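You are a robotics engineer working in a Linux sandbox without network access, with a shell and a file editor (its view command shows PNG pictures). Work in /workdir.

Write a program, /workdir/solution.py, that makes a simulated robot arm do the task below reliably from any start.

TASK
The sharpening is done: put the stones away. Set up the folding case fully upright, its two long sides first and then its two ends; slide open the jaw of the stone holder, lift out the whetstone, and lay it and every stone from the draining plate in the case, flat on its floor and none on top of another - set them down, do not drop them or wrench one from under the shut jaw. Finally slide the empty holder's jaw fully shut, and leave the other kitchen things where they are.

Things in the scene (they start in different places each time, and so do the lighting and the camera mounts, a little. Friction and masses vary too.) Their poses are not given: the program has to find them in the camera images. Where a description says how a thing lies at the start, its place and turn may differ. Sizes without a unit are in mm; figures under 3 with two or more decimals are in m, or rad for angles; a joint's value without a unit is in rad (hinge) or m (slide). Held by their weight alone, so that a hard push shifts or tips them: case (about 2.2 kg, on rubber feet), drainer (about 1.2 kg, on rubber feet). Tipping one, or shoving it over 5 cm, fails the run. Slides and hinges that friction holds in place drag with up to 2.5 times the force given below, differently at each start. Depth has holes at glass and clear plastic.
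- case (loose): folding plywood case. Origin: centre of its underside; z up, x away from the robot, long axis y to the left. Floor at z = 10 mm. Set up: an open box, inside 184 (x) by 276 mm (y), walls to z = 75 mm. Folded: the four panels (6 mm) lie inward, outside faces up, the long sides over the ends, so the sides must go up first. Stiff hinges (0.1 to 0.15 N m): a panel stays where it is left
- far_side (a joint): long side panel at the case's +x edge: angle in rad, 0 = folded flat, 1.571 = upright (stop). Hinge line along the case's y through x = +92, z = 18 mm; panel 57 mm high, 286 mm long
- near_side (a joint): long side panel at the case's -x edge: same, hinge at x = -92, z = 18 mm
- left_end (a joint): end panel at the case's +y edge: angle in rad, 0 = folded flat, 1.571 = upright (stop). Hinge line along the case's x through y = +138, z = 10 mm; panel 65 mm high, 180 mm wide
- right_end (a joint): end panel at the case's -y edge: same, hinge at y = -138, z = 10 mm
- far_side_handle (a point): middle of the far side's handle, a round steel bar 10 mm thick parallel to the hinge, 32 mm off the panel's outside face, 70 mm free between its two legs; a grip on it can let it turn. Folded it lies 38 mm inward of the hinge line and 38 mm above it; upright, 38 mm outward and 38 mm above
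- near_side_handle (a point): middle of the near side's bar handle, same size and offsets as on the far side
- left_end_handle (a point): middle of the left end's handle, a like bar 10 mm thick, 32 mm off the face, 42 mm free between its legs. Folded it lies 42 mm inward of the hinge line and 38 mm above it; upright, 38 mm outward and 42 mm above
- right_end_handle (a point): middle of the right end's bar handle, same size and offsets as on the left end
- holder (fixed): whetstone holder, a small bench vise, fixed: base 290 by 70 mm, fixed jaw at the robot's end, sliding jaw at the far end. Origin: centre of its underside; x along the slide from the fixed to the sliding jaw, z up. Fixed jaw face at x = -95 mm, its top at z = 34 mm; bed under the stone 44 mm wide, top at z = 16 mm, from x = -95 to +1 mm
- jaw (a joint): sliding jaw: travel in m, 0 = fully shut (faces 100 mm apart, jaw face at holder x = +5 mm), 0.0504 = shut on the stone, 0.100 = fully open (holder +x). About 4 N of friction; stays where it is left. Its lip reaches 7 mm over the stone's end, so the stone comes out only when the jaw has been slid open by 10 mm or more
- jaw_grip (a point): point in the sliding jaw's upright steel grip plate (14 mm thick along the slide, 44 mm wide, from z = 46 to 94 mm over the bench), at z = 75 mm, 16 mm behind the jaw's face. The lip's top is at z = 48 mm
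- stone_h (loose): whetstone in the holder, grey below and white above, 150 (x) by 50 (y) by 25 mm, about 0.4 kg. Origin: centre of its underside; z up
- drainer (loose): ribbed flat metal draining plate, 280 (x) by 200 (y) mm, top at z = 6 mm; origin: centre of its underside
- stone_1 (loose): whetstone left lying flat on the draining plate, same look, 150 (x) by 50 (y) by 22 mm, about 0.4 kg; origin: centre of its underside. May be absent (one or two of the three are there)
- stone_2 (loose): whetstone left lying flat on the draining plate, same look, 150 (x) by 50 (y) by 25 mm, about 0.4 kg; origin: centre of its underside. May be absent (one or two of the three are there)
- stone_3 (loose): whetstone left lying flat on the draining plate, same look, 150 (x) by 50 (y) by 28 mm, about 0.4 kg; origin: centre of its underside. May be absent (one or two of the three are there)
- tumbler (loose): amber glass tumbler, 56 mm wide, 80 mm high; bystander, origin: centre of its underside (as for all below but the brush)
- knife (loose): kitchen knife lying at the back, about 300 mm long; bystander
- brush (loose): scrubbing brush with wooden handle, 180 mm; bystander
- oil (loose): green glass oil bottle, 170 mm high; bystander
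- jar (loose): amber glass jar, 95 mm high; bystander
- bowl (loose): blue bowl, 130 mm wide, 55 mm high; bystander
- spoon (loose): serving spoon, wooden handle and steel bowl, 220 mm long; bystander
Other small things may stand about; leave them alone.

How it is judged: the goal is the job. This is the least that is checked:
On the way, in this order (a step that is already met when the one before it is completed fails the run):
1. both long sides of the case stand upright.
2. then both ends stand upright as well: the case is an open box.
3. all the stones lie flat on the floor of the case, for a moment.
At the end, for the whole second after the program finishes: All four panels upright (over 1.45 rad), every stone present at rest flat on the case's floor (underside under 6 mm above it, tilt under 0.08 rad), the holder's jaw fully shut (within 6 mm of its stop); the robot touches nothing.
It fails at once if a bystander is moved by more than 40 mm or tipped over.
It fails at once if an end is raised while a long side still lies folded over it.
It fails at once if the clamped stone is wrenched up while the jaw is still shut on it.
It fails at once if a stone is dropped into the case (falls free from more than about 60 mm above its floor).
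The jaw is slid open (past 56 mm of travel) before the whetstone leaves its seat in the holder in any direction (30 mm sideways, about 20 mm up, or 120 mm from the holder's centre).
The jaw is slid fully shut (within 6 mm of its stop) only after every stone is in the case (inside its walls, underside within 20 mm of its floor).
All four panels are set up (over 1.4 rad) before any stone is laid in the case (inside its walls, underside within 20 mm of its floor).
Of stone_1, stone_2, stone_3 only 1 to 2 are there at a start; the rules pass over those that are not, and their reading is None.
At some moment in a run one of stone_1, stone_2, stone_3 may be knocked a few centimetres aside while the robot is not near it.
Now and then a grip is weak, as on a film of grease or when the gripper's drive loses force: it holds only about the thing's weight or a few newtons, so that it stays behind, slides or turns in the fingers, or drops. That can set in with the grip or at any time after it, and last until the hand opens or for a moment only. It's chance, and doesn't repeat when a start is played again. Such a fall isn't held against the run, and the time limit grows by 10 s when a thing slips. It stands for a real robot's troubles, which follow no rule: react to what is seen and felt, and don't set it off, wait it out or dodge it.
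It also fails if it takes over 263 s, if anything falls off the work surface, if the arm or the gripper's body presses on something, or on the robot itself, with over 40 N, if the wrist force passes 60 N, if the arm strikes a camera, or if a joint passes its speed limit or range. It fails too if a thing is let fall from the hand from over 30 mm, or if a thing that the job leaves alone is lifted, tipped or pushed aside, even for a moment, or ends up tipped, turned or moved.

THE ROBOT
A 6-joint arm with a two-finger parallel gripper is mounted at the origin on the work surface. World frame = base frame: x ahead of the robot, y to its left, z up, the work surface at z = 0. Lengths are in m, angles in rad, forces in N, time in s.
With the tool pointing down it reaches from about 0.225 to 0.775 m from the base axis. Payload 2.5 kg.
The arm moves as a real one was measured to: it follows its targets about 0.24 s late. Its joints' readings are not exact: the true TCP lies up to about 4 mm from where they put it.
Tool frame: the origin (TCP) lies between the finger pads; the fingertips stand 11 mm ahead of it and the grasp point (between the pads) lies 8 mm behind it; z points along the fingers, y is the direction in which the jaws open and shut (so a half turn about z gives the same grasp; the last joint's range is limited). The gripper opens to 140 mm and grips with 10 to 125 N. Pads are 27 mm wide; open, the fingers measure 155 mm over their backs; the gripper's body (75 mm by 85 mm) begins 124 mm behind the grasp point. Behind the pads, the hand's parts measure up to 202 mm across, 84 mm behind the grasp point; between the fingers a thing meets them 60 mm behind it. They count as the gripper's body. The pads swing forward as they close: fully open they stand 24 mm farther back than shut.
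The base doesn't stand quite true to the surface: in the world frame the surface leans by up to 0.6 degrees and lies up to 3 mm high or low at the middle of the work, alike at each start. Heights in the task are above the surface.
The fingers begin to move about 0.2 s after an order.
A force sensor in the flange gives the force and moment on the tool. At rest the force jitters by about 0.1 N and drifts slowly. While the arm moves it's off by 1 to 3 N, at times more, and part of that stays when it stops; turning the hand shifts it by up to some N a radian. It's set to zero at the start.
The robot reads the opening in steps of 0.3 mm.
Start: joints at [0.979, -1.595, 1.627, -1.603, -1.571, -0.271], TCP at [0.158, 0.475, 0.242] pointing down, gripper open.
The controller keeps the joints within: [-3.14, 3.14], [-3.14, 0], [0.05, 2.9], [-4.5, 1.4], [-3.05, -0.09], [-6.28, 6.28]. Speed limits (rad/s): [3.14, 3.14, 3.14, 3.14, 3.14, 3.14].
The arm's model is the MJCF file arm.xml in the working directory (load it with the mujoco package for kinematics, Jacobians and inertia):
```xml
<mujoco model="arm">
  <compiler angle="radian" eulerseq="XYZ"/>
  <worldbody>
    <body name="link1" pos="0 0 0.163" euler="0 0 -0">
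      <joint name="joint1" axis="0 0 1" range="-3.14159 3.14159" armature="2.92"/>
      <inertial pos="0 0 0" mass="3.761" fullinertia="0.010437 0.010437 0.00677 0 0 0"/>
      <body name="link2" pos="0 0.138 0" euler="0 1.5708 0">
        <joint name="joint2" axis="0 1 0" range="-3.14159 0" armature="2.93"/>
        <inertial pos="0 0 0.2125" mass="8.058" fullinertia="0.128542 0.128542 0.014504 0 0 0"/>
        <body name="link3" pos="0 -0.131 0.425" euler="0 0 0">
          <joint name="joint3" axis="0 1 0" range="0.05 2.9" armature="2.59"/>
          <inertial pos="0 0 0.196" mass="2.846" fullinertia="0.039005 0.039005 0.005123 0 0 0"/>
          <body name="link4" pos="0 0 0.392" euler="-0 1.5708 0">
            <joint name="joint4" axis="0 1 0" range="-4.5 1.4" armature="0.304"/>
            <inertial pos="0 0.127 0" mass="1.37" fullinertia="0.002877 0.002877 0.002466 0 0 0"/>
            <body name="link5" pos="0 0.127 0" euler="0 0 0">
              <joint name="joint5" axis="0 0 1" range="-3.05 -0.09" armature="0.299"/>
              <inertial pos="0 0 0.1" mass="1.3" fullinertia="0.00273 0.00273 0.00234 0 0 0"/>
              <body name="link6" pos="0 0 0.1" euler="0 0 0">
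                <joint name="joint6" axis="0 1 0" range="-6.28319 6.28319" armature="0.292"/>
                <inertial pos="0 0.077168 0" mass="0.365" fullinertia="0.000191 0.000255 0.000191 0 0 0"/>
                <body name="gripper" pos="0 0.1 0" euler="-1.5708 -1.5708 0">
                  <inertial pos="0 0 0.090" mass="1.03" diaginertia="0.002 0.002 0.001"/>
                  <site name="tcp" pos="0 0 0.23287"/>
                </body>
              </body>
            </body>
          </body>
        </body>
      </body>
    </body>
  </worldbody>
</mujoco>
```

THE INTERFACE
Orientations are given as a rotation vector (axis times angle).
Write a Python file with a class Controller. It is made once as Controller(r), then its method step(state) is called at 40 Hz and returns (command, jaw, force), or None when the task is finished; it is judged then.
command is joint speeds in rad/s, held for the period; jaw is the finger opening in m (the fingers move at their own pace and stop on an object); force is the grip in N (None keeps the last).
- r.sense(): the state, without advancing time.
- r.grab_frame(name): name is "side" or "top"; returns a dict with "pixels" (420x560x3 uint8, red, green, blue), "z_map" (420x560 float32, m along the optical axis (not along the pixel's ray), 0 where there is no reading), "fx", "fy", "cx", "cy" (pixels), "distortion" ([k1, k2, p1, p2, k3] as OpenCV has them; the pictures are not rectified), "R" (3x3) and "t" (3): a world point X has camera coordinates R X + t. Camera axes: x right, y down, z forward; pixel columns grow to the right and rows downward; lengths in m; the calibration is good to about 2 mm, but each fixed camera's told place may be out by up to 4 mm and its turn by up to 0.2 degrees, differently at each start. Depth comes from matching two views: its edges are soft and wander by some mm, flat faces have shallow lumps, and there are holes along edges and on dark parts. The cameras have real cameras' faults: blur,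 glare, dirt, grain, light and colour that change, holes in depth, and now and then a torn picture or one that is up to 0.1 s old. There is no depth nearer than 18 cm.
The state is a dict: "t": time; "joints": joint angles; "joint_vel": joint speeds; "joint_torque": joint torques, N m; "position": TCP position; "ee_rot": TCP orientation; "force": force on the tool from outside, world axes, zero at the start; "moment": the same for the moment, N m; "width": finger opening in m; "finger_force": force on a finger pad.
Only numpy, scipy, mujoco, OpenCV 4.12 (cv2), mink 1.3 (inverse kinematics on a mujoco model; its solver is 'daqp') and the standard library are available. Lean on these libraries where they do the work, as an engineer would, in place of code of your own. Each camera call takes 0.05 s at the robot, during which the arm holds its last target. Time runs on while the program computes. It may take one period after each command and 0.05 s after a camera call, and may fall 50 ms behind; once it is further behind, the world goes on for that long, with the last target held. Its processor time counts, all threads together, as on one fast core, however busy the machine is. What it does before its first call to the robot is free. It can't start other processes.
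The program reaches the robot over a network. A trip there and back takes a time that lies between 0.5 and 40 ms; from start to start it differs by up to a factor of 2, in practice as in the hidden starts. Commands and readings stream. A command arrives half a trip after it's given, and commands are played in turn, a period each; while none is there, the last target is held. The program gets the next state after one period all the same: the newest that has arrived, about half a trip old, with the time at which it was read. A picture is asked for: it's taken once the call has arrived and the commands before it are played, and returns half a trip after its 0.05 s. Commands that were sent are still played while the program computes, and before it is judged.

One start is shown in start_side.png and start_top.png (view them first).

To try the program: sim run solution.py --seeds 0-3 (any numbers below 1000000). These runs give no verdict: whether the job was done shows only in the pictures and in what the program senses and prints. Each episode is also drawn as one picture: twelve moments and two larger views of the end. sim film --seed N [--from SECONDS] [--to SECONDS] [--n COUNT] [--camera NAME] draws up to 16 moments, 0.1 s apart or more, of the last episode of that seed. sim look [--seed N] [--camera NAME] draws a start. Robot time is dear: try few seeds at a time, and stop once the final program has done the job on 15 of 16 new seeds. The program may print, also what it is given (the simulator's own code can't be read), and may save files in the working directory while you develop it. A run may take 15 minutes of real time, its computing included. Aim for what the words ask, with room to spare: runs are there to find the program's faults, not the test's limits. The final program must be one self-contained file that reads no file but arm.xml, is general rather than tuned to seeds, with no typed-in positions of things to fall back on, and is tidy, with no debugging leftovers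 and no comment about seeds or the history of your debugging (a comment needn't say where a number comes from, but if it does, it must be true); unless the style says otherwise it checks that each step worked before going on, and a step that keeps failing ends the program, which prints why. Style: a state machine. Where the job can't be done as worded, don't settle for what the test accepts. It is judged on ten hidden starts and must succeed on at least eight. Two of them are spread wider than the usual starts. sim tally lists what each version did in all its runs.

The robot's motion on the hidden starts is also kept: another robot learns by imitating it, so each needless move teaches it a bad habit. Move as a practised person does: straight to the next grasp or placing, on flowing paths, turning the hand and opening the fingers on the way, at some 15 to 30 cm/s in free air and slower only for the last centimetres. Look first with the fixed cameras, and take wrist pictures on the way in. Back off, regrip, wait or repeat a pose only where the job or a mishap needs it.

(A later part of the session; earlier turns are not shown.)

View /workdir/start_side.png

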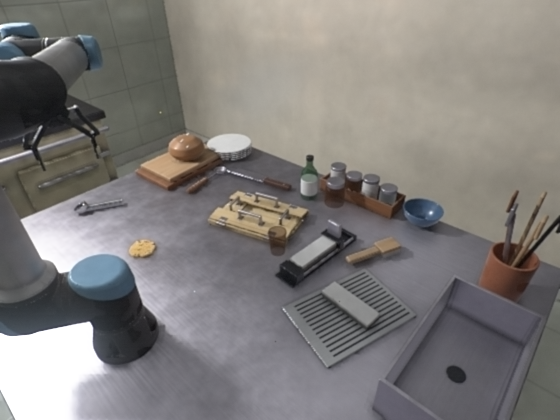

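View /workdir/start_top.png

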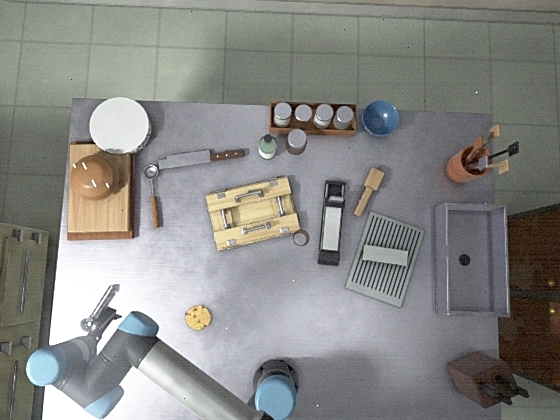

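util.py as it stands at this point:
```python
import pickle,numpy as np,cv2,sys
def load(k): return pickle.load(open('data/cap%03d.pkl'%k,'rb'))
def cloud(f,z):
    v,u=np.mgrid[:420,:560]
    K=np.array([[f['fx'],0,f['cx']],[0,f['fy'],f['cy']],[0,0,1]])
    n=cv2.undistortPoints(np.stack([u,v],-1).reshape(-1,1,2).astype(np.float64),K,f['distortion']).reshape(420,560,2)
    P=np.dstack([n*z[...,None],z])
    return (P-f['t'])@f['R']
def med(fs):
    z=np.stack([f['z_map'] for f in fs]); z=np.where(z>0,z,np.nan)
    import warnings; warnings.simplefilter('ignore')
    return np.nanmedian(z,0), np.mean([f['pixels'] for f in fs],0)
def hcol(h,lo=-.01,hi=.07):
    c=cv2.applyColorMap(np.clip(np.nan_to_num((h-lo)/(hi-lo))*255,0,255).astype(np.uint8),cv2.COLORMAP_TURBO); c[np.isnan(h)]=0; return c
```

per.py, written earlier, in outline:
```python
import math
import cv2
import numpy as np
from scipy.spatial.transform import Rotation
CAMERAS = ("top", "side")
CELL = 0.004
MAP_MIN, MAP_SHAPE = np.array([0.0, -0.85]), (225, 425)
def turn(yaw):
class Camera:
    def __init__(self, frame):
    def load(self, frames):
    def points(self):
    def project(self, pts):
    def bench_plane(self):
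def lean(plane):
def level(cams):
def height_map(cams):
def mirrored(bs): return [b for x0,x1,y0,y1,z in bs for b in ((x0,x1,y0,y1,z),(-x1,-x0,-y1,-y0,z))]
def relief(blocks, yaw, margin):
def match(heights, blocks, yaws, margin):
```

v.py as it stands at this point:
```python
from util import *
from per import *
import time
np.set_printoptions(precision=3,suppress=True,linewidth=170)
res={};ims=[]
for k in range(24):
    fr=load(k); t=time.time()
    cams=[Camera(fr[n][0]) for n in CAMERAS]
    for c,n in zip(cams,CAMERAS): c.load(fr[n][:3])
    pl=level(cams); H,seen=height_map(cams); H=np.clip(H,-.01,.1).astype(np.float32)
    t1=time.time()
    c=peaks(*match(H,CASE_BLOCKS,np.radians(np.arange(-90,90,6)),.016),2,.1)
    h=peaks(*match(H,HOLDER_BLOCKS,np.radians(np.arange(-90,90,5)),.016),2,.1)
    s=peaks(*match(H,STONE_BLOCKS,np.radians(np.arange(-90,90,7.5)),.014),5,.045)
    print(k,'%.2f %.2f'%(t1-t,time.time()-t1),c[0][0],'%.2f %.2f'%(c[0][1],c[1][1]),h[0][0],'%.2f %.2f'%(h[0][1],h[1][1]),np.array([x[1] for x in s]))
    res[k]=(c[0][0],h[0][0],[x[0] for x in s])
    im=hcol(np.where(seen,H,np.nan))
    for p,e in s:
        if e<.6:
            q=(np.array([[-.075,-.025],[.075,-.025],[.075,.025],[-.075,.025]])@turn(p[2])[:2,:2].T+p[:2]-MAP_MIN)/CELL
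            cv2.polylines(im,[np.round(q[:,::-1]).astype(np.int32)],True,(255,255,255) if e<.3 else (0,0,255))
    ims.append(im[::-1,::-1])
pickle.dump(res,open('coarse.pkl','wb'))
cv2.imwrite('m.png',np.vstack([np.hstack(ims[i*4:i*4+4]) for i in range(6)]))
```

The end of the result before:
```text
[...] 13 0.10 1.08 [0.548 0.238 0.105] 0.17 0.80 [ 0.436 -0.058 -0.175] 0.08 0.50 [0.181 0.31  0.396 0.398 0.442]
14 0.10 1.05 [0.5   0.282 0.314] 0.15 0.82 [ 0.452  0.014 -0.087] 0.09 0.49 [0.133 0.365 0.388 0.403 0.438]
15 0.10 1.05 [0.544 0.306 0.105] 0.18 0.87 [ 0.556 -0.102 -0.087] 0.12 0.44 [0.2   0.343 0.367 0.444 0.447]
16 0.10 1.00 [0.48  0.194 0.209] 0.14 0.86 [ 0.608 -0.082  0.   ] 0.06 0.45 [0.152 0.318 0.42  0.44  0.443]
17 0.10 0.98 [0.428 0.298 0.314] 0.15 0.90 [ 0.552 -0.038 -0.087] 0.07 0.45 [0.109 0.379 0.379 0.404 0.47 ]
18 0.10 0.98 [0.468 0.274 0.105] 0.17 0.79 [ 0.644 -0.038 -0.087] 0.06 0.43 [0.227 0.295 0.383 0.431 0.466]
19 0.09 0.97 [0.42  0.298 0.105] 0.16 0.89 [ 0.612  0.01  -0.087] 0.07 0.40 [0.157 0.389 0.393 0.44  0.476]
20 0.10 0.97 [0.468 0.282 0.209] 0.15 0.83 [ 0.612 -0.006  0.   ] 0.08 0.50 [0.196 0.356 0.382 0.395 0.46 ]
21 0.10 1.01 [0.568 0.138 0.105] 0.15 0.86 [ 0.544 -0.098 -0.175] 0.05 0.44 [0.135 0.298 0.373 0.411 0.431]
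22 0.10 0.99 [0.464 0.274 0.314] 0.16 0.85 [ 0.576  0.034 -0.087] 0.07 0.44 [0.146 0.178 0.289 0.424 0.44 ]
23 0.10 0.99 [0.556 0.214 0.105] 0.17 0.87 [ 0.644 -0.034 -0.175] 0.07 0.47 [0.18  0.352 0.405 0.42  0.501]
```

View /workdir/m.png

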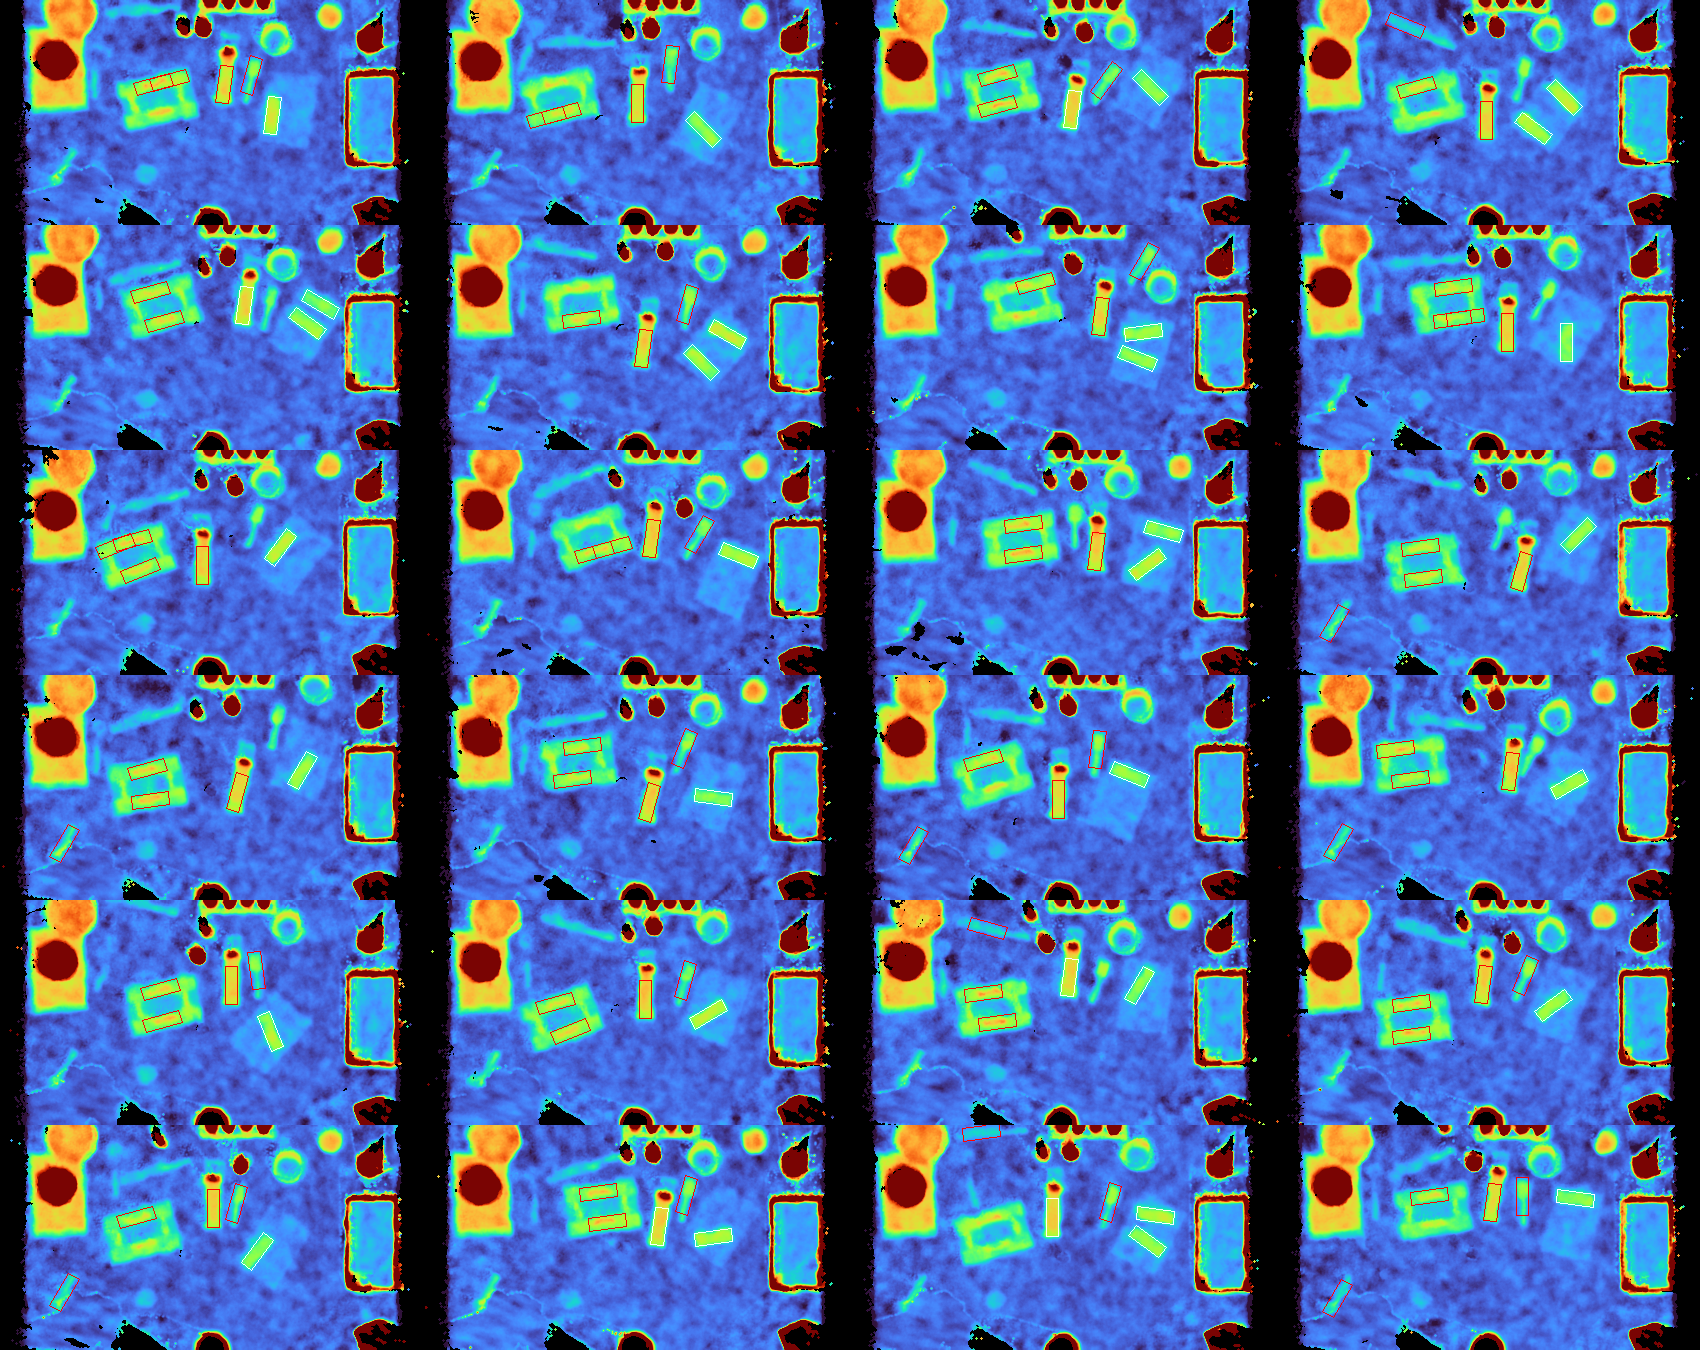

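```bash
cd /workdir; cat >> per.py <<'E'

def outline(segments, step=0.006):
    pts, dirs = [], []
    for a, b in np.array(segments, float):
        n = max(2, round(np.linalg.norm(b - a) / step))
        pts.append(a + (b - a) * ((np.arange(n) + 0.5) / n)[:, None])
        dirs.append(np.tile((b - a) / np.linalg.norm(b - a), (n, 1)))
    return np.vstack(pts), np.vstack(dirs)

def rectangle(x0, x1, y0, y1, z):
    c = [(x0, y0, z), (x1, y0, z), (x1, y1, z), (x0, y1, z)]
    return [(c[i - 1], c[i]) for i in range(4)]

def edge_fit(cam, edges, pose, z=0., shift=0.012, swing=0.07):
    pts, dirs = edges
    pose = np.array(pose, float)
    for ds, da, n in ((shift / 4, swing / 4, 4), (shift / 12, swing / 12, 3), (shift/30,swing/30,2)):
        k = np.arange(-n, n + 1)
        moves = np.stack(np.meshgrid(k * ds, k * ds, [0]), -1).reshape(-1, 1, 3)
        best = (-1, None)
        for yaw in pose[2] + k * da:
            world = pts @ turn(yaw).T + [pose[0], pose[1], z]
            along = cam.project(world + 0.002 * dirs @ turn(yaw).T) - cam.project(world)
            along /= np.linalg.norm(along, axis=1, keepdims=True)
            g = cv2.remap(cam.slope[...,:3].copy(), uv:=cam.project(world + moves), None, cv2.INTER_LINEAR) * along[:, 1:] - cv2.remap(cam.slope[...,3:].copy(), uv, None, cv2.INTER_LINEAR) * along[:, :1]
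            g = np.linalg.norm(g, axis=-1)
            score = (g / (g + 0.08)).mean(1)
            i = score.argmax()
            if score[i] > best[0]: best = (score[i], np.r_[pose[:2] + moves[i, 0, :2], yaw])
        pose = best[1]
    return pose, best[0]

CASE_EDGES=outline([s for m in (1,-1) for s in rectangle(m*.035,m*.092,-.143,.143,.024)])
HOLDER_EDGES=outline(rectangle(-.095,.048,-.025,.025,.041)+rectangle(-.145,.145,-.035,.035,.008))
STONE_EDGES=outline(rectangle(-.075,.075,-.025,.025,0))

def rectify(cam,pose,z,hx,hy,res=.0005):
    g=np.stack(np.meshgrid(np.arange(hy,-hy,-res),np.arange(hx,-hx,-res)),-1)[...,::-1]
    P=np.dstack([g,np.zeros(g.shape[:2])])@turn(pose[2]).T+[pose[0],pose[1],z]
    return cv2.remap(cam.image,cam.project(P),None,cv2.INTER_CUBIC)
E
sed -i 's/self.slope = np.dstack(\[\(.*\), \(cv2.Sobel(soft, cv2.CV_32F, 0, 1, scale=1\/8)\)\])/self.gx, self.gy = \1, \2/; s/cam.slope\[...,:3\].copy()/cam.gx/; s/cam.slope\[...,3:\].copy()/cam.gy/' per.py
cat > v.py <<'E'
from util import *
from per import *
import time
np.set_printoptions(precision=1,suppress=True,linewidth=190)
res=pickle.load(open('coarse.pkl','rb')); A={};D=[]
for k in range(24):
    fr=load(k); t=time.time()
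    cams=[Camera(fr[n][0]) for n in CAMERAS]
    for c,n in zip(cams,CAMERAS): c.load(fr[n][:3])
    pl=level(cams)
    row=[];sc=[]
    for name,E,p,z in (('c',CASE_EDGES,res[k][0],0),('h',HOLDER_EDGES,res[k][1],0),('s',STONE_EDGES,res[k][2][0],.031)):
        f=[edge_fit(c,E,p,z,swing=.1) for c in cams]
        row+=list((f[0][0]-f[1][0])*1000); sc+=[f[0][1]*100,f[1][1]*100]
        for i in (0,1):
            if name=='c': im=rectify(cams[i],f[i][0],.024,.13,.18)
            elif name=='h': im=rectify(cams[i],f[i][0],.041,.18,.09)
            else: continue
            A.setdefault((name,i),[]).append(im/im.mean()*120)
    print(k,np.array(row),np.array(sc)); D.append(row)
print(np.median(D,0),np.std(D,0))
def grid(a):
    a=np.clip(np.mean(a,0),0,255).astype(np.uint8)[...,::-1].copy()
    h,w=a.shape[:2]
    for y in range(h//2%100,h,100):
        for x in range(w//2%100,w,100): cv2.circle(a,(x,y),2,(0,0,255),-1)
    return a
cv2.imwrite('m.png',np.vstack([np.hstack([grid(A['c',0]),grid(A['c',1])]),np.hstack([grid(A['h',0]),grid(A['h',1])]*2)]))
E
python v.py
```

View /workdir/m.png

```text
0 [ -4.    3.8  11.7   5.   -2.  -15.    1.6   1.   -1.7] [61.3 67.3 77.4 67.5 77.2 78.8]
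1 [-6.8  7.  11.7 -1.  13.4  3.3 -2.  11.6 10. ] [77.3 70.4 81.6 66.8 85.9 58.5]
2 [  3.4   1.6   3.3   8.    7.6 -10.    8.4   6.4  -6.7] [74.9 54.9 81.1 59.4 82.5 79.3]
3 [-0.8 -2.6 -8.3  4.2 -1.2  5.  -0.6 -4.   0. ] [72.8 59.9 79.1 67.1 86.2 80.8]
4 [ 0.4 -2.4  5.   5.8 -7.6 -1.7  4.  -5.   5. ] [72.8 71.7 77.9 67.3 84.3 79.1]
5 [-5.4  2.   6.7  0.4  5.  -1.7 -2.8  2.2 -6.7] [73.6 65.5 82.1 63.8 76.2 75.5]
6 [-5.6 -2.8  3.3  5.6  4.8  8.3  5.4  2.4  8.3] [73.7 64.9 81.9 65.5 84.8 79.5]
7 [-1.4 -6.   0.   2.4 -2.   0.   2.6  0.4 -8.3] [73.1 69.1 80.6 65.4 83.8 80.4]
8 [ -3.6 -12.8  -6.7   1.   -1.4   0.   -4.4  -2.4   0. ] [56.8 67.  77.4 62.6 78.8 75.9]
9 [-4.  -4.  11.7  1.6 -5.  -8.3  2.   3.4  0. ] [66.4 61.4 81.8 65.8 84.7 74.3]
10 [ -5.8  -3.2  10.    0.2  -0.6   3.3  -4.6  -3.2 -11.7] [69.2 65.9 79.2 61.8 82.7 79.5]
11 [  0.4  -5.2 -11.7   5.6  -0.2  10.    5.   -3.  -31.7] [72.6 68.4 81.3 69.9 82.  64.2]
12 [-3.6 -0.2 13.3  2.   4.   6.7  3.   2.   0. ] [69.7 66.4 78.1 62.7 81.9 78.3]
13 [-5.6  1.6 10.  -4.6  5.6  3.3 -1.2  7.4  8.3] [47.9 57.1 69.8 55.6 75.1 80.7]
14 [ 1.   2.6  5.   8.  11.6 11.7  7.2  7.6 11.7] [71.9 70.2 79.9 62.9 86.4 76.2]
15 [-1.   0.6 -5.   3.2  4.8 10.   2.   6.6 23.3] [67.6 65.2 81.8 65.1 83.2 65.3]
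16 [ 4.6  4.  66.7  4.8  2.4 -5.   3.4  3.4  0. ] [75.  59.1 84.3 61.5 85.6 59.3]
17 [-6.  -7.2  3.3  0.  -2.4 23.3 -4.8  1.   5. ] [68.5 69.2 78.1 64.5 81.  79.7]
18 [-4.8 -2.2 21.7  5.6  3.   3.3  3.6  2.  -8.3] [61.3 57.2 77.4 58.6 78.5 80. ]
19 [ -2.8   0.2  15.    5.   -0.6 -21.7   2.6   4.    3.3] [67.5 66.8 79.7 65.1 83.6 76.7]
20 [-1.8 -7.8  5.  -0.2 -0.8 11.7  2.6  1.  -1.7] [66.4 65.3 79.9 66.3 83.1 72.6]
21 [  4.8   4.6   6.7  11.4   3.6 -28.3   4.8   2.    3.3] [71.9 71.3 79.2 62.9 85.6 72.4]
22 [ -4.4  -8.   -8.3  -2.8   2.   -6.7  -4.   -3.2 -11.7] [62.9 66.7 71.6 63.3 81.7 72.9]
23 [-1.  -4.4  0.   4.6  3.4 21.7  1.6 -0.4  3.3] [67.3 69.1 79.5 66.4 83.5 78.5]
[-3.2 -2.3  5.   3.7  2.2  3.3  2.3  2.   0. ] [ 3.3  4.7 14.8  3.6  4.7 11.9  3.7  4.1 10.2]
```

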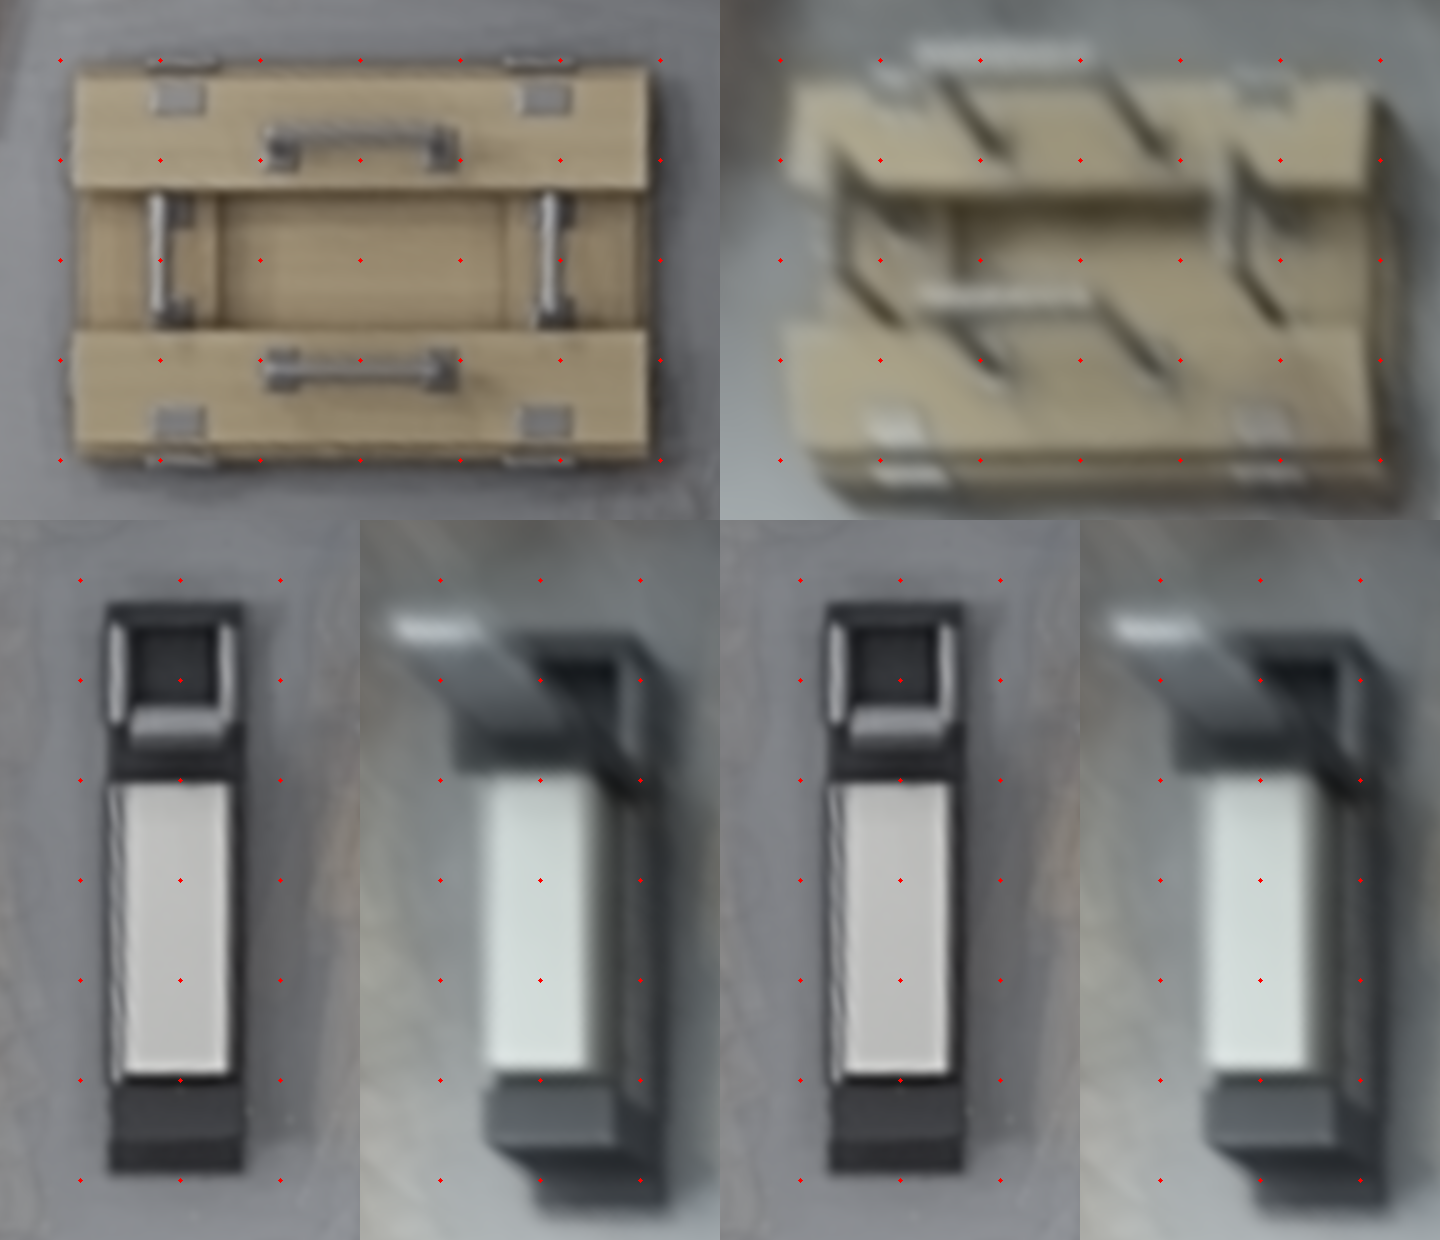

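```bash
cd /workdir; cat > ident.py <<'E'
import numpy as np, pickle
class Controller:
    def __init__(s,r): s.k=0; s.L=[]; s.q=np.zeros(6); s.r=r
    def step(s,st):
        k=s.k; s.k+=1
        v=np.zeros(6)
        if 10<=k<40: v[:]=[-.2,0,-.1,.1,0,.3]
        if 70<=k<74: v[:]=[-.05,0,-.05,.05,0,.05]
        if 110<=k<170: v[:]=np.array([-.7,0.1,-.1,0,0,1])*np.sin((k-110)/60*np.pi)**2
        jaw=.14 if k<10 else .04 if k<70 else 0 if k<110 else .06
        if k==140: s.r.grab_frame('top')
        s.L.append((st,s.q.copy(),jaw)); s.q=s.q+v/40
        if k>200: pickle.dump(s.L,open('ident.pkl','wb')); return None
        return v,jaw,10 if k<110 else 50
E
sim run ident.py --seeds 0; python -c "
import pickle,numpy as np
np.set_printoptions(precision=2,suppress=True,linewidth=170)
L=pickle.load(open('ident.pkl','rb'));q0=L[0][0]['joints']
for k,(s,q,j) in enumerate(L):
  if k>7 and (k<60 or 68<k<95 or k%3==0 or 138<k<155): print(k,'%.3f'%s['t'],q[[0,2,5]]*1000,(s['joints']-q0)[[0,2,5]]*1000,s['joint_vel'][[0]],j,'%.1f %.1f'%(s['width']*1000,s['finger_force']),s['force'])
"
```

```text
seed 0: ran (6.4 s)
  peaks (forces smoothed over 0.04 s; joint_speed as a share of its limit): {'wrist_N': 1.16, 'joint_speed': 0.26}
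seed 0 drawn, picture: /workdir/pics/film_25_0.png
1 run
8 0.192 [0. 0. 0.] [0.01 0.   0.11] [-0.] 0.14 139.9 0.0 [ 0.1   0.02 -0.02]
9 0.217 [0. 0. 0.] [ 0.04 -0.07  0.05] [-0.] 0.14 139.9 0.0 [-0.05  0.06 -0.03]
10 0.242 [0. 0. 0.] [ 0.   -0.07  0.11] [0.] 0.04 139.9 0.0 [-0.01 -0.03  0.02]
11 0.267 [-5.  -2.5  7.5] [ 0.04 -0.06  0.06] [-0.] 0.04 139.9 0.0 [-0.02 -0.15 -0.06]
12 0.292 [-10.  -5.  15.] [ 0.04 -0.06  0.11] [-0.] 0.04 139.9 0.0 [ 0.18 -0.32 -0.15]
13 0.317 [-15.   -7.5  22.5] [-0.04 -0.08  0.2 ] [-0.] 0.04 139.9 0.0 [-0.19 -0.07  0.04]
14 0.342 [-20. -10.  30.] [-0.26 -0.17  0.5 ] [-0.01] 0.04 139.9 0.0 [-0.7   0.26 -0.07]
15 0.367 [-25.  -12.5  37.5] [-0.84 -0.46  1.49] [-0.03] 0.04 139.9 0.0 [-0.91  0.5  -0.16]
16 0.392 [-30. -15.  45.] [-1.88 -0.98  3.18] [-0.05] 0.04 139.9 0.0 [-1.19  0.21  0.27]
17 0.417 [-35.  -17.5  52.5] [-3.52 -1.8   5.62] [-0.07] 0.04 139.9 0.0 [-1.24  0.09 -0.55]
18 0.442 [-40. -20.  60.] [-5.47 -2.83  8.77] [-0.09] 0.04 139.9 0.0 [-0.84 -0.07 -0.15]
19 0.467 [-45.  -22.5  67.5] [-8.08 -4.12 12.58] [-0.11] 0.04 139.1 0.0 [-0.91  0.51 -0.98]
20 0.492 [-50. -25.  75.] [-10.98  -5.58  16.92] [-0.12] 0.04 134.2 0.0 [-0.37  0.79 -0.52]
21 0.517 [-55.  -27.5  82.5] [-14.22  -7.19  21.82] [-0.14] 0.04 128.0 0.0 [-0.24  0.44 -1.37]
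22 0.542 [-60. -30.  90.] [-17.82  -8.98  27.14] [-0.15] 0.04 122.0 0.0 [-0.87  0.08 -1.77]
23 0.567 [-65.  -32.5  97.5] [-21.58 -10.87  32.82] [-0.16] 0.04 115.7 0.0 [ 0.01  1.   -2.16]
24 0.592 [-70. -35. 105.] [-25.57 -12.86  38.82] [-0.17] 0.04 109.4 0.0 [-0.96  0.67 -1.68]
25 0.617 [-75.  -37.5 112.5] [-29.78 -15.02  45.11] [-0.17] 0.04 103.2 0.0 [-0.48  0.4  -0.87]
26 0.642 [-80. -40. 120.] [-34.14 -17.15  51.53] [-0.18] 0.04 96.9 0.0 [-0.01  1.2  -0.08]
27 0.667 [-85.  -42.5 127.5] [-38.62 -19.42  58.22] [-0.18] 0.04 90.6 0.0 [ 0.04  0.51 -0.22]
28 0.692 [-90. -45. 135.] [-43.18 -21.61  65.02] [-0.18] 0.04 84.4 0.0 [-0.57  0.52 -0.5 ]
29 0.717 [-95.  -47.5 142.5] [-47.78 -23.96  72.  ] [-0.19] 0.04 78.1 0.0 [ 0.02 -0.2  -0.9 ]
30 0.742 [-100.  -50.  150.] [-52.52 -26.34  78.98] [-0.19] 0.04 71.8 0.0 [-0.75 -0.44 -0.69]
31 0.767 [-105.   -52.5  157.5] [-57.29 -28.7   86.09] [-0.19] 0.04 65.5 0.0 [-0.81 -0.16  1.01]
32 0.792 [-110.  -55.  165.] [-62.06 -31.06  93.32] [-0.19] 0.04 59.3 0.0 [ 0.52  0.51 -0.95]
33 0.817 [-115.   -57.5  172.5] [-66.95 -33.54 100.54] [-0.19] 0.04 53.0 0.0 [-0.26 -0.11  0.23]
34 0.842 [-120.  -60.  180.] [-71.8  -35.98 107.86] [-0.2] 0.04 46.7 0.0 [ 1.01 -0.9  -0.51]
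35 0.867 [-125.   -62.5  187.5] [-76.73 -38.38 115.19] [-0.2] 0.04 41.6 0.0 [ 0.87 -0.81 -0.97]
36 0.892 [-130.  -65.  195.] [-81.6  -40.9  122.56] [-0.2] 0.04 40.2 0.0 [ 1.03 -0.7  -1.54]
37 0.917 [-135.   -67.5  202.5] [-86.52 -43.3  129.95] [-0.2] 0.04 40.2 0.0 [ 1.34 -0.79 -1.29]
38 0.942 [-140.  -70.  210.] [-91.44 -45.84 137.38] [-0.2] 0.04 39.9 0.0 [ 1.09 -1.54 -0.82]
39 0.967 [-145.   -72.5  217.5] [-96.48 -48.29 144.83] [-0.2] 0.04 39.9 0.0 [ 0.72 -1.   -1.11]
40 0.992 [-150.  -75.  225.] [-101.39  -50.76  152.24] [-0.2] 0.04 39.9 0.0 [ 1.96  0.06 -0.82]
41 1.017 [-150.  -75.  225.] [-106.38  -53.27  159.68] [-0.2] 0.04 39.9 0.0 [ 2.58 -0.42 -0.49]
42 1.042 [-150.  -75.  225.] [-111.34  -55.76  167.18] [-0.2] 0.04 39.9 0.0 [1.86 0.06 0.31]
43 1.067 [-150.  -75.  225.] [-116.3  -58.2  174.6] [-0.2] 0.04 39.9 0.0 [ 2.03  0.35 -0.08]
44 1.092 [-150.  -75.  225.] [-121.07  -60.65  181.66] [-0.18] 0.04 39.9 0.0 [ 2.36 -0.74 -0.06]
45 1.117 [-150.  -75.  225.] [-125.48  -62.82  188.21] [-0.17] 0.04 39.9 0.0 [ 2.03 -0.22 -0.3 ]
46 1.142 [-150.  -75.  225.] [-129.35  -64.79  193.97] [-0.15] 0.04 39.9 0.0 [ 3.02 -0.52 -0.12]
47 1.167 [-150.  -75.  225.] [-132.79  -66.46  198.98] [-0.13] 0.04 39.9 0.0 [ 2.99 -0.94 -0.41]
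48 1.192 [-150.  -75.  225.] [-135.74  -67.91  203.33] [-0.11] 0.04 39.9 0.0 [ 3.03 -0.91 -0.17]
49 1.217 [-150.  -75.  225.] [-138.18  -69.13  207.  ] [-0.09] 0.04 39.9 0.0 [ 3.79 -0.79 -0.73]
50 1.242 [-150.  -75.  225.] [-140.26  -70.16  210.17] [-0.08] 0.04 39.9 0.0 [ 2.3  -0.68 -0.21]
51 1.267 [-150.  -75.  225.] [-142.04  -71.02  212.72] [-0.06] 0.04 39.9 0.0 [ 2.78 -0.91 -0.03]
52 1.292 [-150.  -75.  225.] [-143.45  -71.78  214.92] [-0.05] 0.04 39.9 0.0 [ 2.13 -1.54  0.11]
53 1.317 [-150.  -75.  225.] [-144.72  -72.4   216.76] [-0.04] 0.04 39.9 0.0 [ 2.04 -0.79 -0.55]
54 1.342 [-150.  -75.  225.] [-145.66  -72.82  218.21] [-0.04] 0.04 39.9 0.0 [ 2.62 -1.   -0.68]
55 1.367 [-150.  -75.  225.] [-146.45  -73.25  219.46] [-0.03] 0.04 39.9 0.0 [ 2.37 -0.06 -0.39]
56 1.392 [-150.  -75.  225.] [-147.07  -73.64  220.52] [-0.02] 0.04 39.9 0.0 [ 2.48 -0.5  -0.86]
57 1.417 [-150.  -75.  225.] [-147.61  -73.84  221.33] [-0.02] 0.04 39.9 0.0 [ 2.59 -0.4  -0.79]
58 1.442 [-150.  -75.  225.] [-148.09  -74.11  222.08] [-0.02] 0.04 39.9 0.0 [ 2.77 -0.92 -0.55]
59 1.467 [-150.  -75.  225.] [-148.48  -74.2   222.64] [-0.01] 0.04 39.9 0.0 [ 2.94 -0.68 -0.24]
60 1.492 [-150.  -75.  225.] [-148.73  -74.42  222.98] [-0.01] 0.04 39.9 0.0 [ 2.92 -0.82 -0.47]
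63 1.567 [-150.  -75.  225.] [-149.28  -74.69  224.  ] [-0.01] 0.04 39.9 0.0 [ 2.51 -0.91 -0.35]
66 1.642 [-150.  -75.  225.] [-149.63  -74.87  224.5 ] [-0.] 0.04 39.9 0.0 [ 3.15 -1.   -0.09]
69 1.717 [-150.  -75.  225.] [-149.81  -74.96  224.81] [-0.] 0.04 39.9 0.0 [ 3.08 -0.45 -0.39]
70 1.742 [-150.  -75.  225.] [-149.87  -74.94  224.83] [-0.] 0 39.9 0.0 [ 2.89 -0.64 -0.24]
71 1.767 [-151.25  -76.25  226.25] [-149.84  -74.96  224.87] [-0.] 0 39.9 0.0 [ 2.98 -0.72 -0.71]
72 1.792 [-152.5  -77.5  227.5] [-149.92  -74.99  224.87] [-0.] 0 39.9 0.0 [ 2.93 -0.44 -0.67]
73 1.817 [-153.75  -78.75  228.75] [-149.95  -75.02  224.95] [-0.] 0 39.9 0.0 [ 3.04 -0.76 -0.7 ]
74 1.842 [-155.  -80.  230.] [-149.96  -75.07  224.98] [-0.] 0 39.9 0.0 [ 2.73 -0.63 -0.61]
75 1.867 [-155.  -80.  230.] [-150.13  -75.2   225.16] [-0.01] 0 39.9 0.0 [ 2.99 -0.57 -0.62]
76 1.892 [-155.  -80.  230.] [-150.41  -75.49  225.47] [-0.01] 0 39.9 0.0 [ 3.24 -0.48 -0.58]
77 1.917 [-155.  -80.  230.] [-150.83  -75.88  225.91] [-0.02] 0 39.9 0.0 [ 3.3  -0.82 -0.5 ]
78 1.942 [-155.  -80.  230.] [-151.24  -76.36  226.4 ] [-0.02] 0 39.9 0.0 [ 3.43 -0.61 -0.66]
79 1.967 [-155.  -80.  230.] [-151.75  -76.88  226.91] [-0.02] 0 39.0 0.0 [ 3.38 -0.74 -0.5 ]
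80 1.992 [-155.  -80.  230.] [-152.22  -77.34  227.29] [-0.02] 0 34.2 0.0 [ 3.21 -0.36 -0.57]
81 2.017 [-155.  -80.  230.] [-152.62  -77.74  227.72] [-0.01] 0 27.9 0.0 [ 2.73 -0.58 -0.46]
82 2.042 [-155.  -80.  230.] [-153.05  -78.11  228.11] [-0.01] 0 21.9 0.0 [ 3.04 -0.6  -0.81]
83 2.067 [-155.  -80.  230.] [-153.36  -78.4   228.4 ] [-0.01] 0 15.7 0.0 [ 2.95 -1.11 -1.02]
84 2.092 [-155.  -80.  230.] [-153.61  -78.73  228.7 ] [-0.01] 0 9.4 0.0 [ 2.78 -0.9  -0.97]
85 2.117 [-155.  -80.  230.] [-153.92  -78.94  228.92] [-0.01] 0 3.1 0.0 [ 2.45 -0.79 -0.63]
86 2.142 [-155.  -80.  230.] [-154.08  -79.14  229.13] [-0.01] 0 0.6 0.0 [ 2.78 -0.51 -0.89]
87 2.167 [-155.  -80.  230.] [-154.26  -79.32  229.27] [-0.01] 0 0.0 0.0 [ 2.58 -0.68 -1.03]
88 2.192 [-155.  -80.  230.] [-154.34  -79.46  229.42] [-0.] 0 0.0 0.0 [ 2.58 -0.81 -1.04]
89 2.217 [-155.  -80.  230.] [-154.48  -79.5   229.54] [-0.] 0 0.0 0.0 [ 2.4  -0.73 -0.86]
90 2.242 [-155.  -80.  230.] [-154.57  -79.63  229.64] [-0.] 0 0.0 0.0 [ 2.47 -0.78 -0.64]
91 2.267 [-155.  -80.  230.] [-154.6   -79.69  229.69] [-0.] 0 0.0 0.0 [ 2.38 -0.81 -0.55]
92 2.292 [-155.  -80.  230.] [-154.67  -79.76  229.81] [-0.] 0 0.0 0.0 [ 2.21 -0.33 -0.86]
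93 2.317 [-155.  -80.  230.] [-154.8   -79.81  229.84] [-0.] 0 0.0 0.0 [ 2.5  -0.53 -0.71]
94 2.342 [-155.  -80.  230.] [-154.79  -79.84  229.85] [-0.] 0 0.0 0.0 [ 2.65 -0.56 -0.76]
96 2.392 [-155.  -80.  230.] [-154.84  -79.98  229.94] [-0.] 0 0.0 0.0 [ 2.6  -0.8  -1.25]
99 2.467 [-155.  -80.  230.] [-154.91  -79.98  230.  ] [-0.] 0 0.0 0.0 [ 2.6  -0.59 -0.86]
102 2.542 [-155.  -80.  230.] [-154.94  -80.03  230.02] [-0.] 0 0.0 0.0 [ 2.35 -0.81 -0.99]
105 2.617 [-155.  -80.  230.] [-154.98  -80.05  230.04] [0.] 0 0.0 0.0 [ 2.62 -0.72 -0.96]
108 2.692 [-155.  -80.  230.] [-154.97  -80.04  230.08] [0.] 0 0.0 0.0 [ 2.65 -0.67 -0.93]
111 2.767 [-155.  -80.  230.] [-155.    -80.05  230.06] [-0.] 0.06 0.0 0.0 [ 2.7  -0.5  -0.97]
114 2.842 [-155.67  -80.1   230.95] [-155.03  -80.    230.08] [0.] 0.06 0.0 0.0 [ 2.78 -0.8  -0.97]
117 2.917 [-159.27  -80.61  236.1 ] [-155.08  -80.09  230.12] [-0.] 0.06 0.0 0.0 [ 2.69 -0.58 -0.93]
120 2.992 [-168.02  -81.86  248.6 ] [-155.59  -80.14  230.98] [-0.01] 0.06 6.0 0.0 [ 2.41 -0.84 -0.86]
123 3.067 [-183.63  -84.09  270.9 ] [-157.74  -80.47  234.24] [-0.05] 0.06 24.5 0.0 [ 3.01 -0.62 -0.39]
126 3.142 [-207.15  -87.45  304.49] [-163.1   -81.17  241.98] [-0.1] 0.06 43.3 0.0 [ 2.18 -1.45 -0.12]
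129 3.217 [-238.83  -91.98  349.76] [-173.1   -82.7   256.42] [-0.17] 0.06 59.3 0.0 [ 2.1  -1.69  0.69]
132 3.292 [-278.16  -97.59  405.94] [-189.18  -85.02  279.52] [-0.26] 0.06 60.1 0.0 [ 2.65 -1.29 -0.63]
135 3.367 [-323.85 -104.12  471.21] [-212.05  -88.25  312.3 ] [-0.35] 0.06 60.1 0.0 [ 2.76 -2.69 -0.39]
138 3.442 [-373.99 -111.28  542.84] [-242.09  -92.54  355.34] [-0.45] 0.06 60.1 0.0 [ 3.14 -1.71  1.16]
139 3.467 [-391.3  -113.76  567.57] [-253.69  -94.18  371.84] [-0.48] 0.06 60.1 0.0 [ 3.28 -1.65 -0.23]
140 3.492 [-408.75 -116.25  592.5 ] [-265.94  -95.95  389.36] [-0.51] 0.06 60.1 0.0 [ 3.95 -0.89 -1.14]
141 3.583 [-426.25 -118.75  617.5 ] [-316.   -103.1   460.63] [-0.56] 0.06 60.1 0.0 [ 6.12 -3.9  -0.15]
142 3.608 [-443.7  -121.24  642.43] [-329.33 -104.99  479.53] [-0.52] 0.06 60.1 0.0 [ 6.47 -3.46 -2.7 ]
143 3.633 [-461.01 -123.72  667.16] [-341.72 -106.72  496.72] [-0.47] 0.06 60.1 0.0 [ 5.47 -4.51 -2.38]
144 3.658 [-478.08 -126.15  691.55] [-353.28 -108.3   513.05] [-0.46] 0.06 60.1 0.0 [ 5.   -4.73 -1.11]
145 3.683 [-494.83 -128.55  715.47] [-364.74 -110.02  529.43] [-0.46] 0.06 60.1 0.0 [ 5.75 -4.22  0.06]
146 3.708 [-511.15 -130.88  738.79] [-376.48 -111.68  546.43] [-0.48] 0.06 60.1 0.0 [ 5.37 -5.36 -0.08]
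147 3.733 [-526.98 -133.14  761.4 ] [-388.75 -113.45  564.12] [-0.5] 0.06 60.1 0.0 [ 5.51 -4.11 -0.11]
148 3.758 [-542.24 -135.32  783.19] [-401.66 -115.33  582.68] [-0.52] 0.06 60.1 0.0 [ 6.57 -4.85  1.09]
149 3.783 [-556.84 -137.41  804.06] [-415.01 -117.2   601.88] [-0.54] 0.06 60.1 0.0 [ 6.1  -5.28  1.01]
150 3.808 [-570.73 -139.39  823.9 ] [-428.83 -119.2   621.68] [-0.56] 0.06 60.1 0.0 [ 6.96 -5.57 -1.07]
151 3.833 [-583.86 -141.27  842.65] [-443.02 -121.22  641.93] [-0.57] 0.06 60.1 0.0 [ 7.29 -5.97  0.7 ]
152 3.858 [-596.17 -143.02  860.24] [-457.39 -123.28  662.52] [-0.58] 0.06 60.1 0.0 [ 7.11 -5.69 -0.47]
153 3.883 [-607.62 -144.66  876.6 ] [-471.9  -125.34  683.14] [-0.58] 0.06 60.1 0.0 [ 8.14 -6.54 -0.44]
154 3.908 [-618.19 -146.17  891.7 ] [-486.46 -127.43  703.87] [-0.58] 0.06 60.1 0.0 [ 8.14 -6.3  -1.09]
156 3.958 [-636.6  -148.8   918.01] [-515.04 -131.47  744.44] [-0.56] 0.06 60.1 0.0 [ 6.82 -6.27 -0.63]
159 4.033 [-657.42 -151.77  947.74] [-555.24 -137.17  801.58] [-0.51] 0.06 60.1 0.0 [ 6.26 -8.14  0.82]
162 4.108 [-670.59 -153.66  966.56] [-590.51 -142.22  851.71] [-0.43] 0.06 60.1 0.0 [ 8.47 -9.87  0.53]
165 4.183 [-677.4  -154.63  976.29] [-619.38 -146.36  892.84] [-0.34] 0.06 60.1 0.0 [  7.79 -11.81  -0.28]
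168 4.258 [-679.76 -154.97  979.66] [-641.48 -149.52  924.31] [-0.25] 0.06 60.1 0.0 [  7.85 -11.8    0.29]
171 4.333 [-680. -155.  980.] [-657.05 -151.72  946.51] [-0.17] 0.06 60.1 0.0 [  6.57 -10.93  -0.28]
174 4.408 [-680. -155.  980.] [-666.96 -153.16  960.8 ] [-0.1] 0.06 60.1 0.0 [  6.36 -10.04  -0.3 ]
177 4.483 [-680. -155.  980.] [-672.8  -154.04  969.35] [-0.06] 0.06 60.1 0.0 [  6.61 -10.36  -0.17]
180 4.558 [-680. -155.  980.] [-676.08 -154.43  974.15] [-0.03] 0.06 60.1 0.0 [  7.06 -10.24  -0.62]
183 4.633 [-680. -155.  980.] [-677.88 -154.7   976.86] [-0.02] 0.06 60.1 0.0 [  6.46 -10.55  -0.23]
186 4.708 [-680. -155.  980.] [-678.85 -154.88  978.37] [-0.01] 0.06 60.1 0.0 [  6.35 -10.87   0.08]
189 4.783 [-680. -155.  980.] [-679.37 -154.98  979.2 ] [-0.] 0.06 60.1 0.0 [  6.27 -10.9   -0.55]
192 4.858 [-680. -155.  980.] [-679.63 -155.    979.57] [-0.] 0.06 60.1 0.0 [  6.32 -10.95  -0.53]
195 4.933 [-680. -155.  980.] [-679.79 -155.02  979.76] [-0.] 0.06 60.1 0.0 [  6.5  -10.53  -0.45]
198 5.008 [-680. -155.  980.] [-679.87 -155.09  979.93] [-0.] 0.06 60.1 0.0 [  6.36 -10.85  -0.56]
201 5.083 [-680. -155.  980.] [-679.91 -155.1   980.02] [-0.] 0.06 60.1 0.0 [  6.36 -10.82  -0.35]
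```

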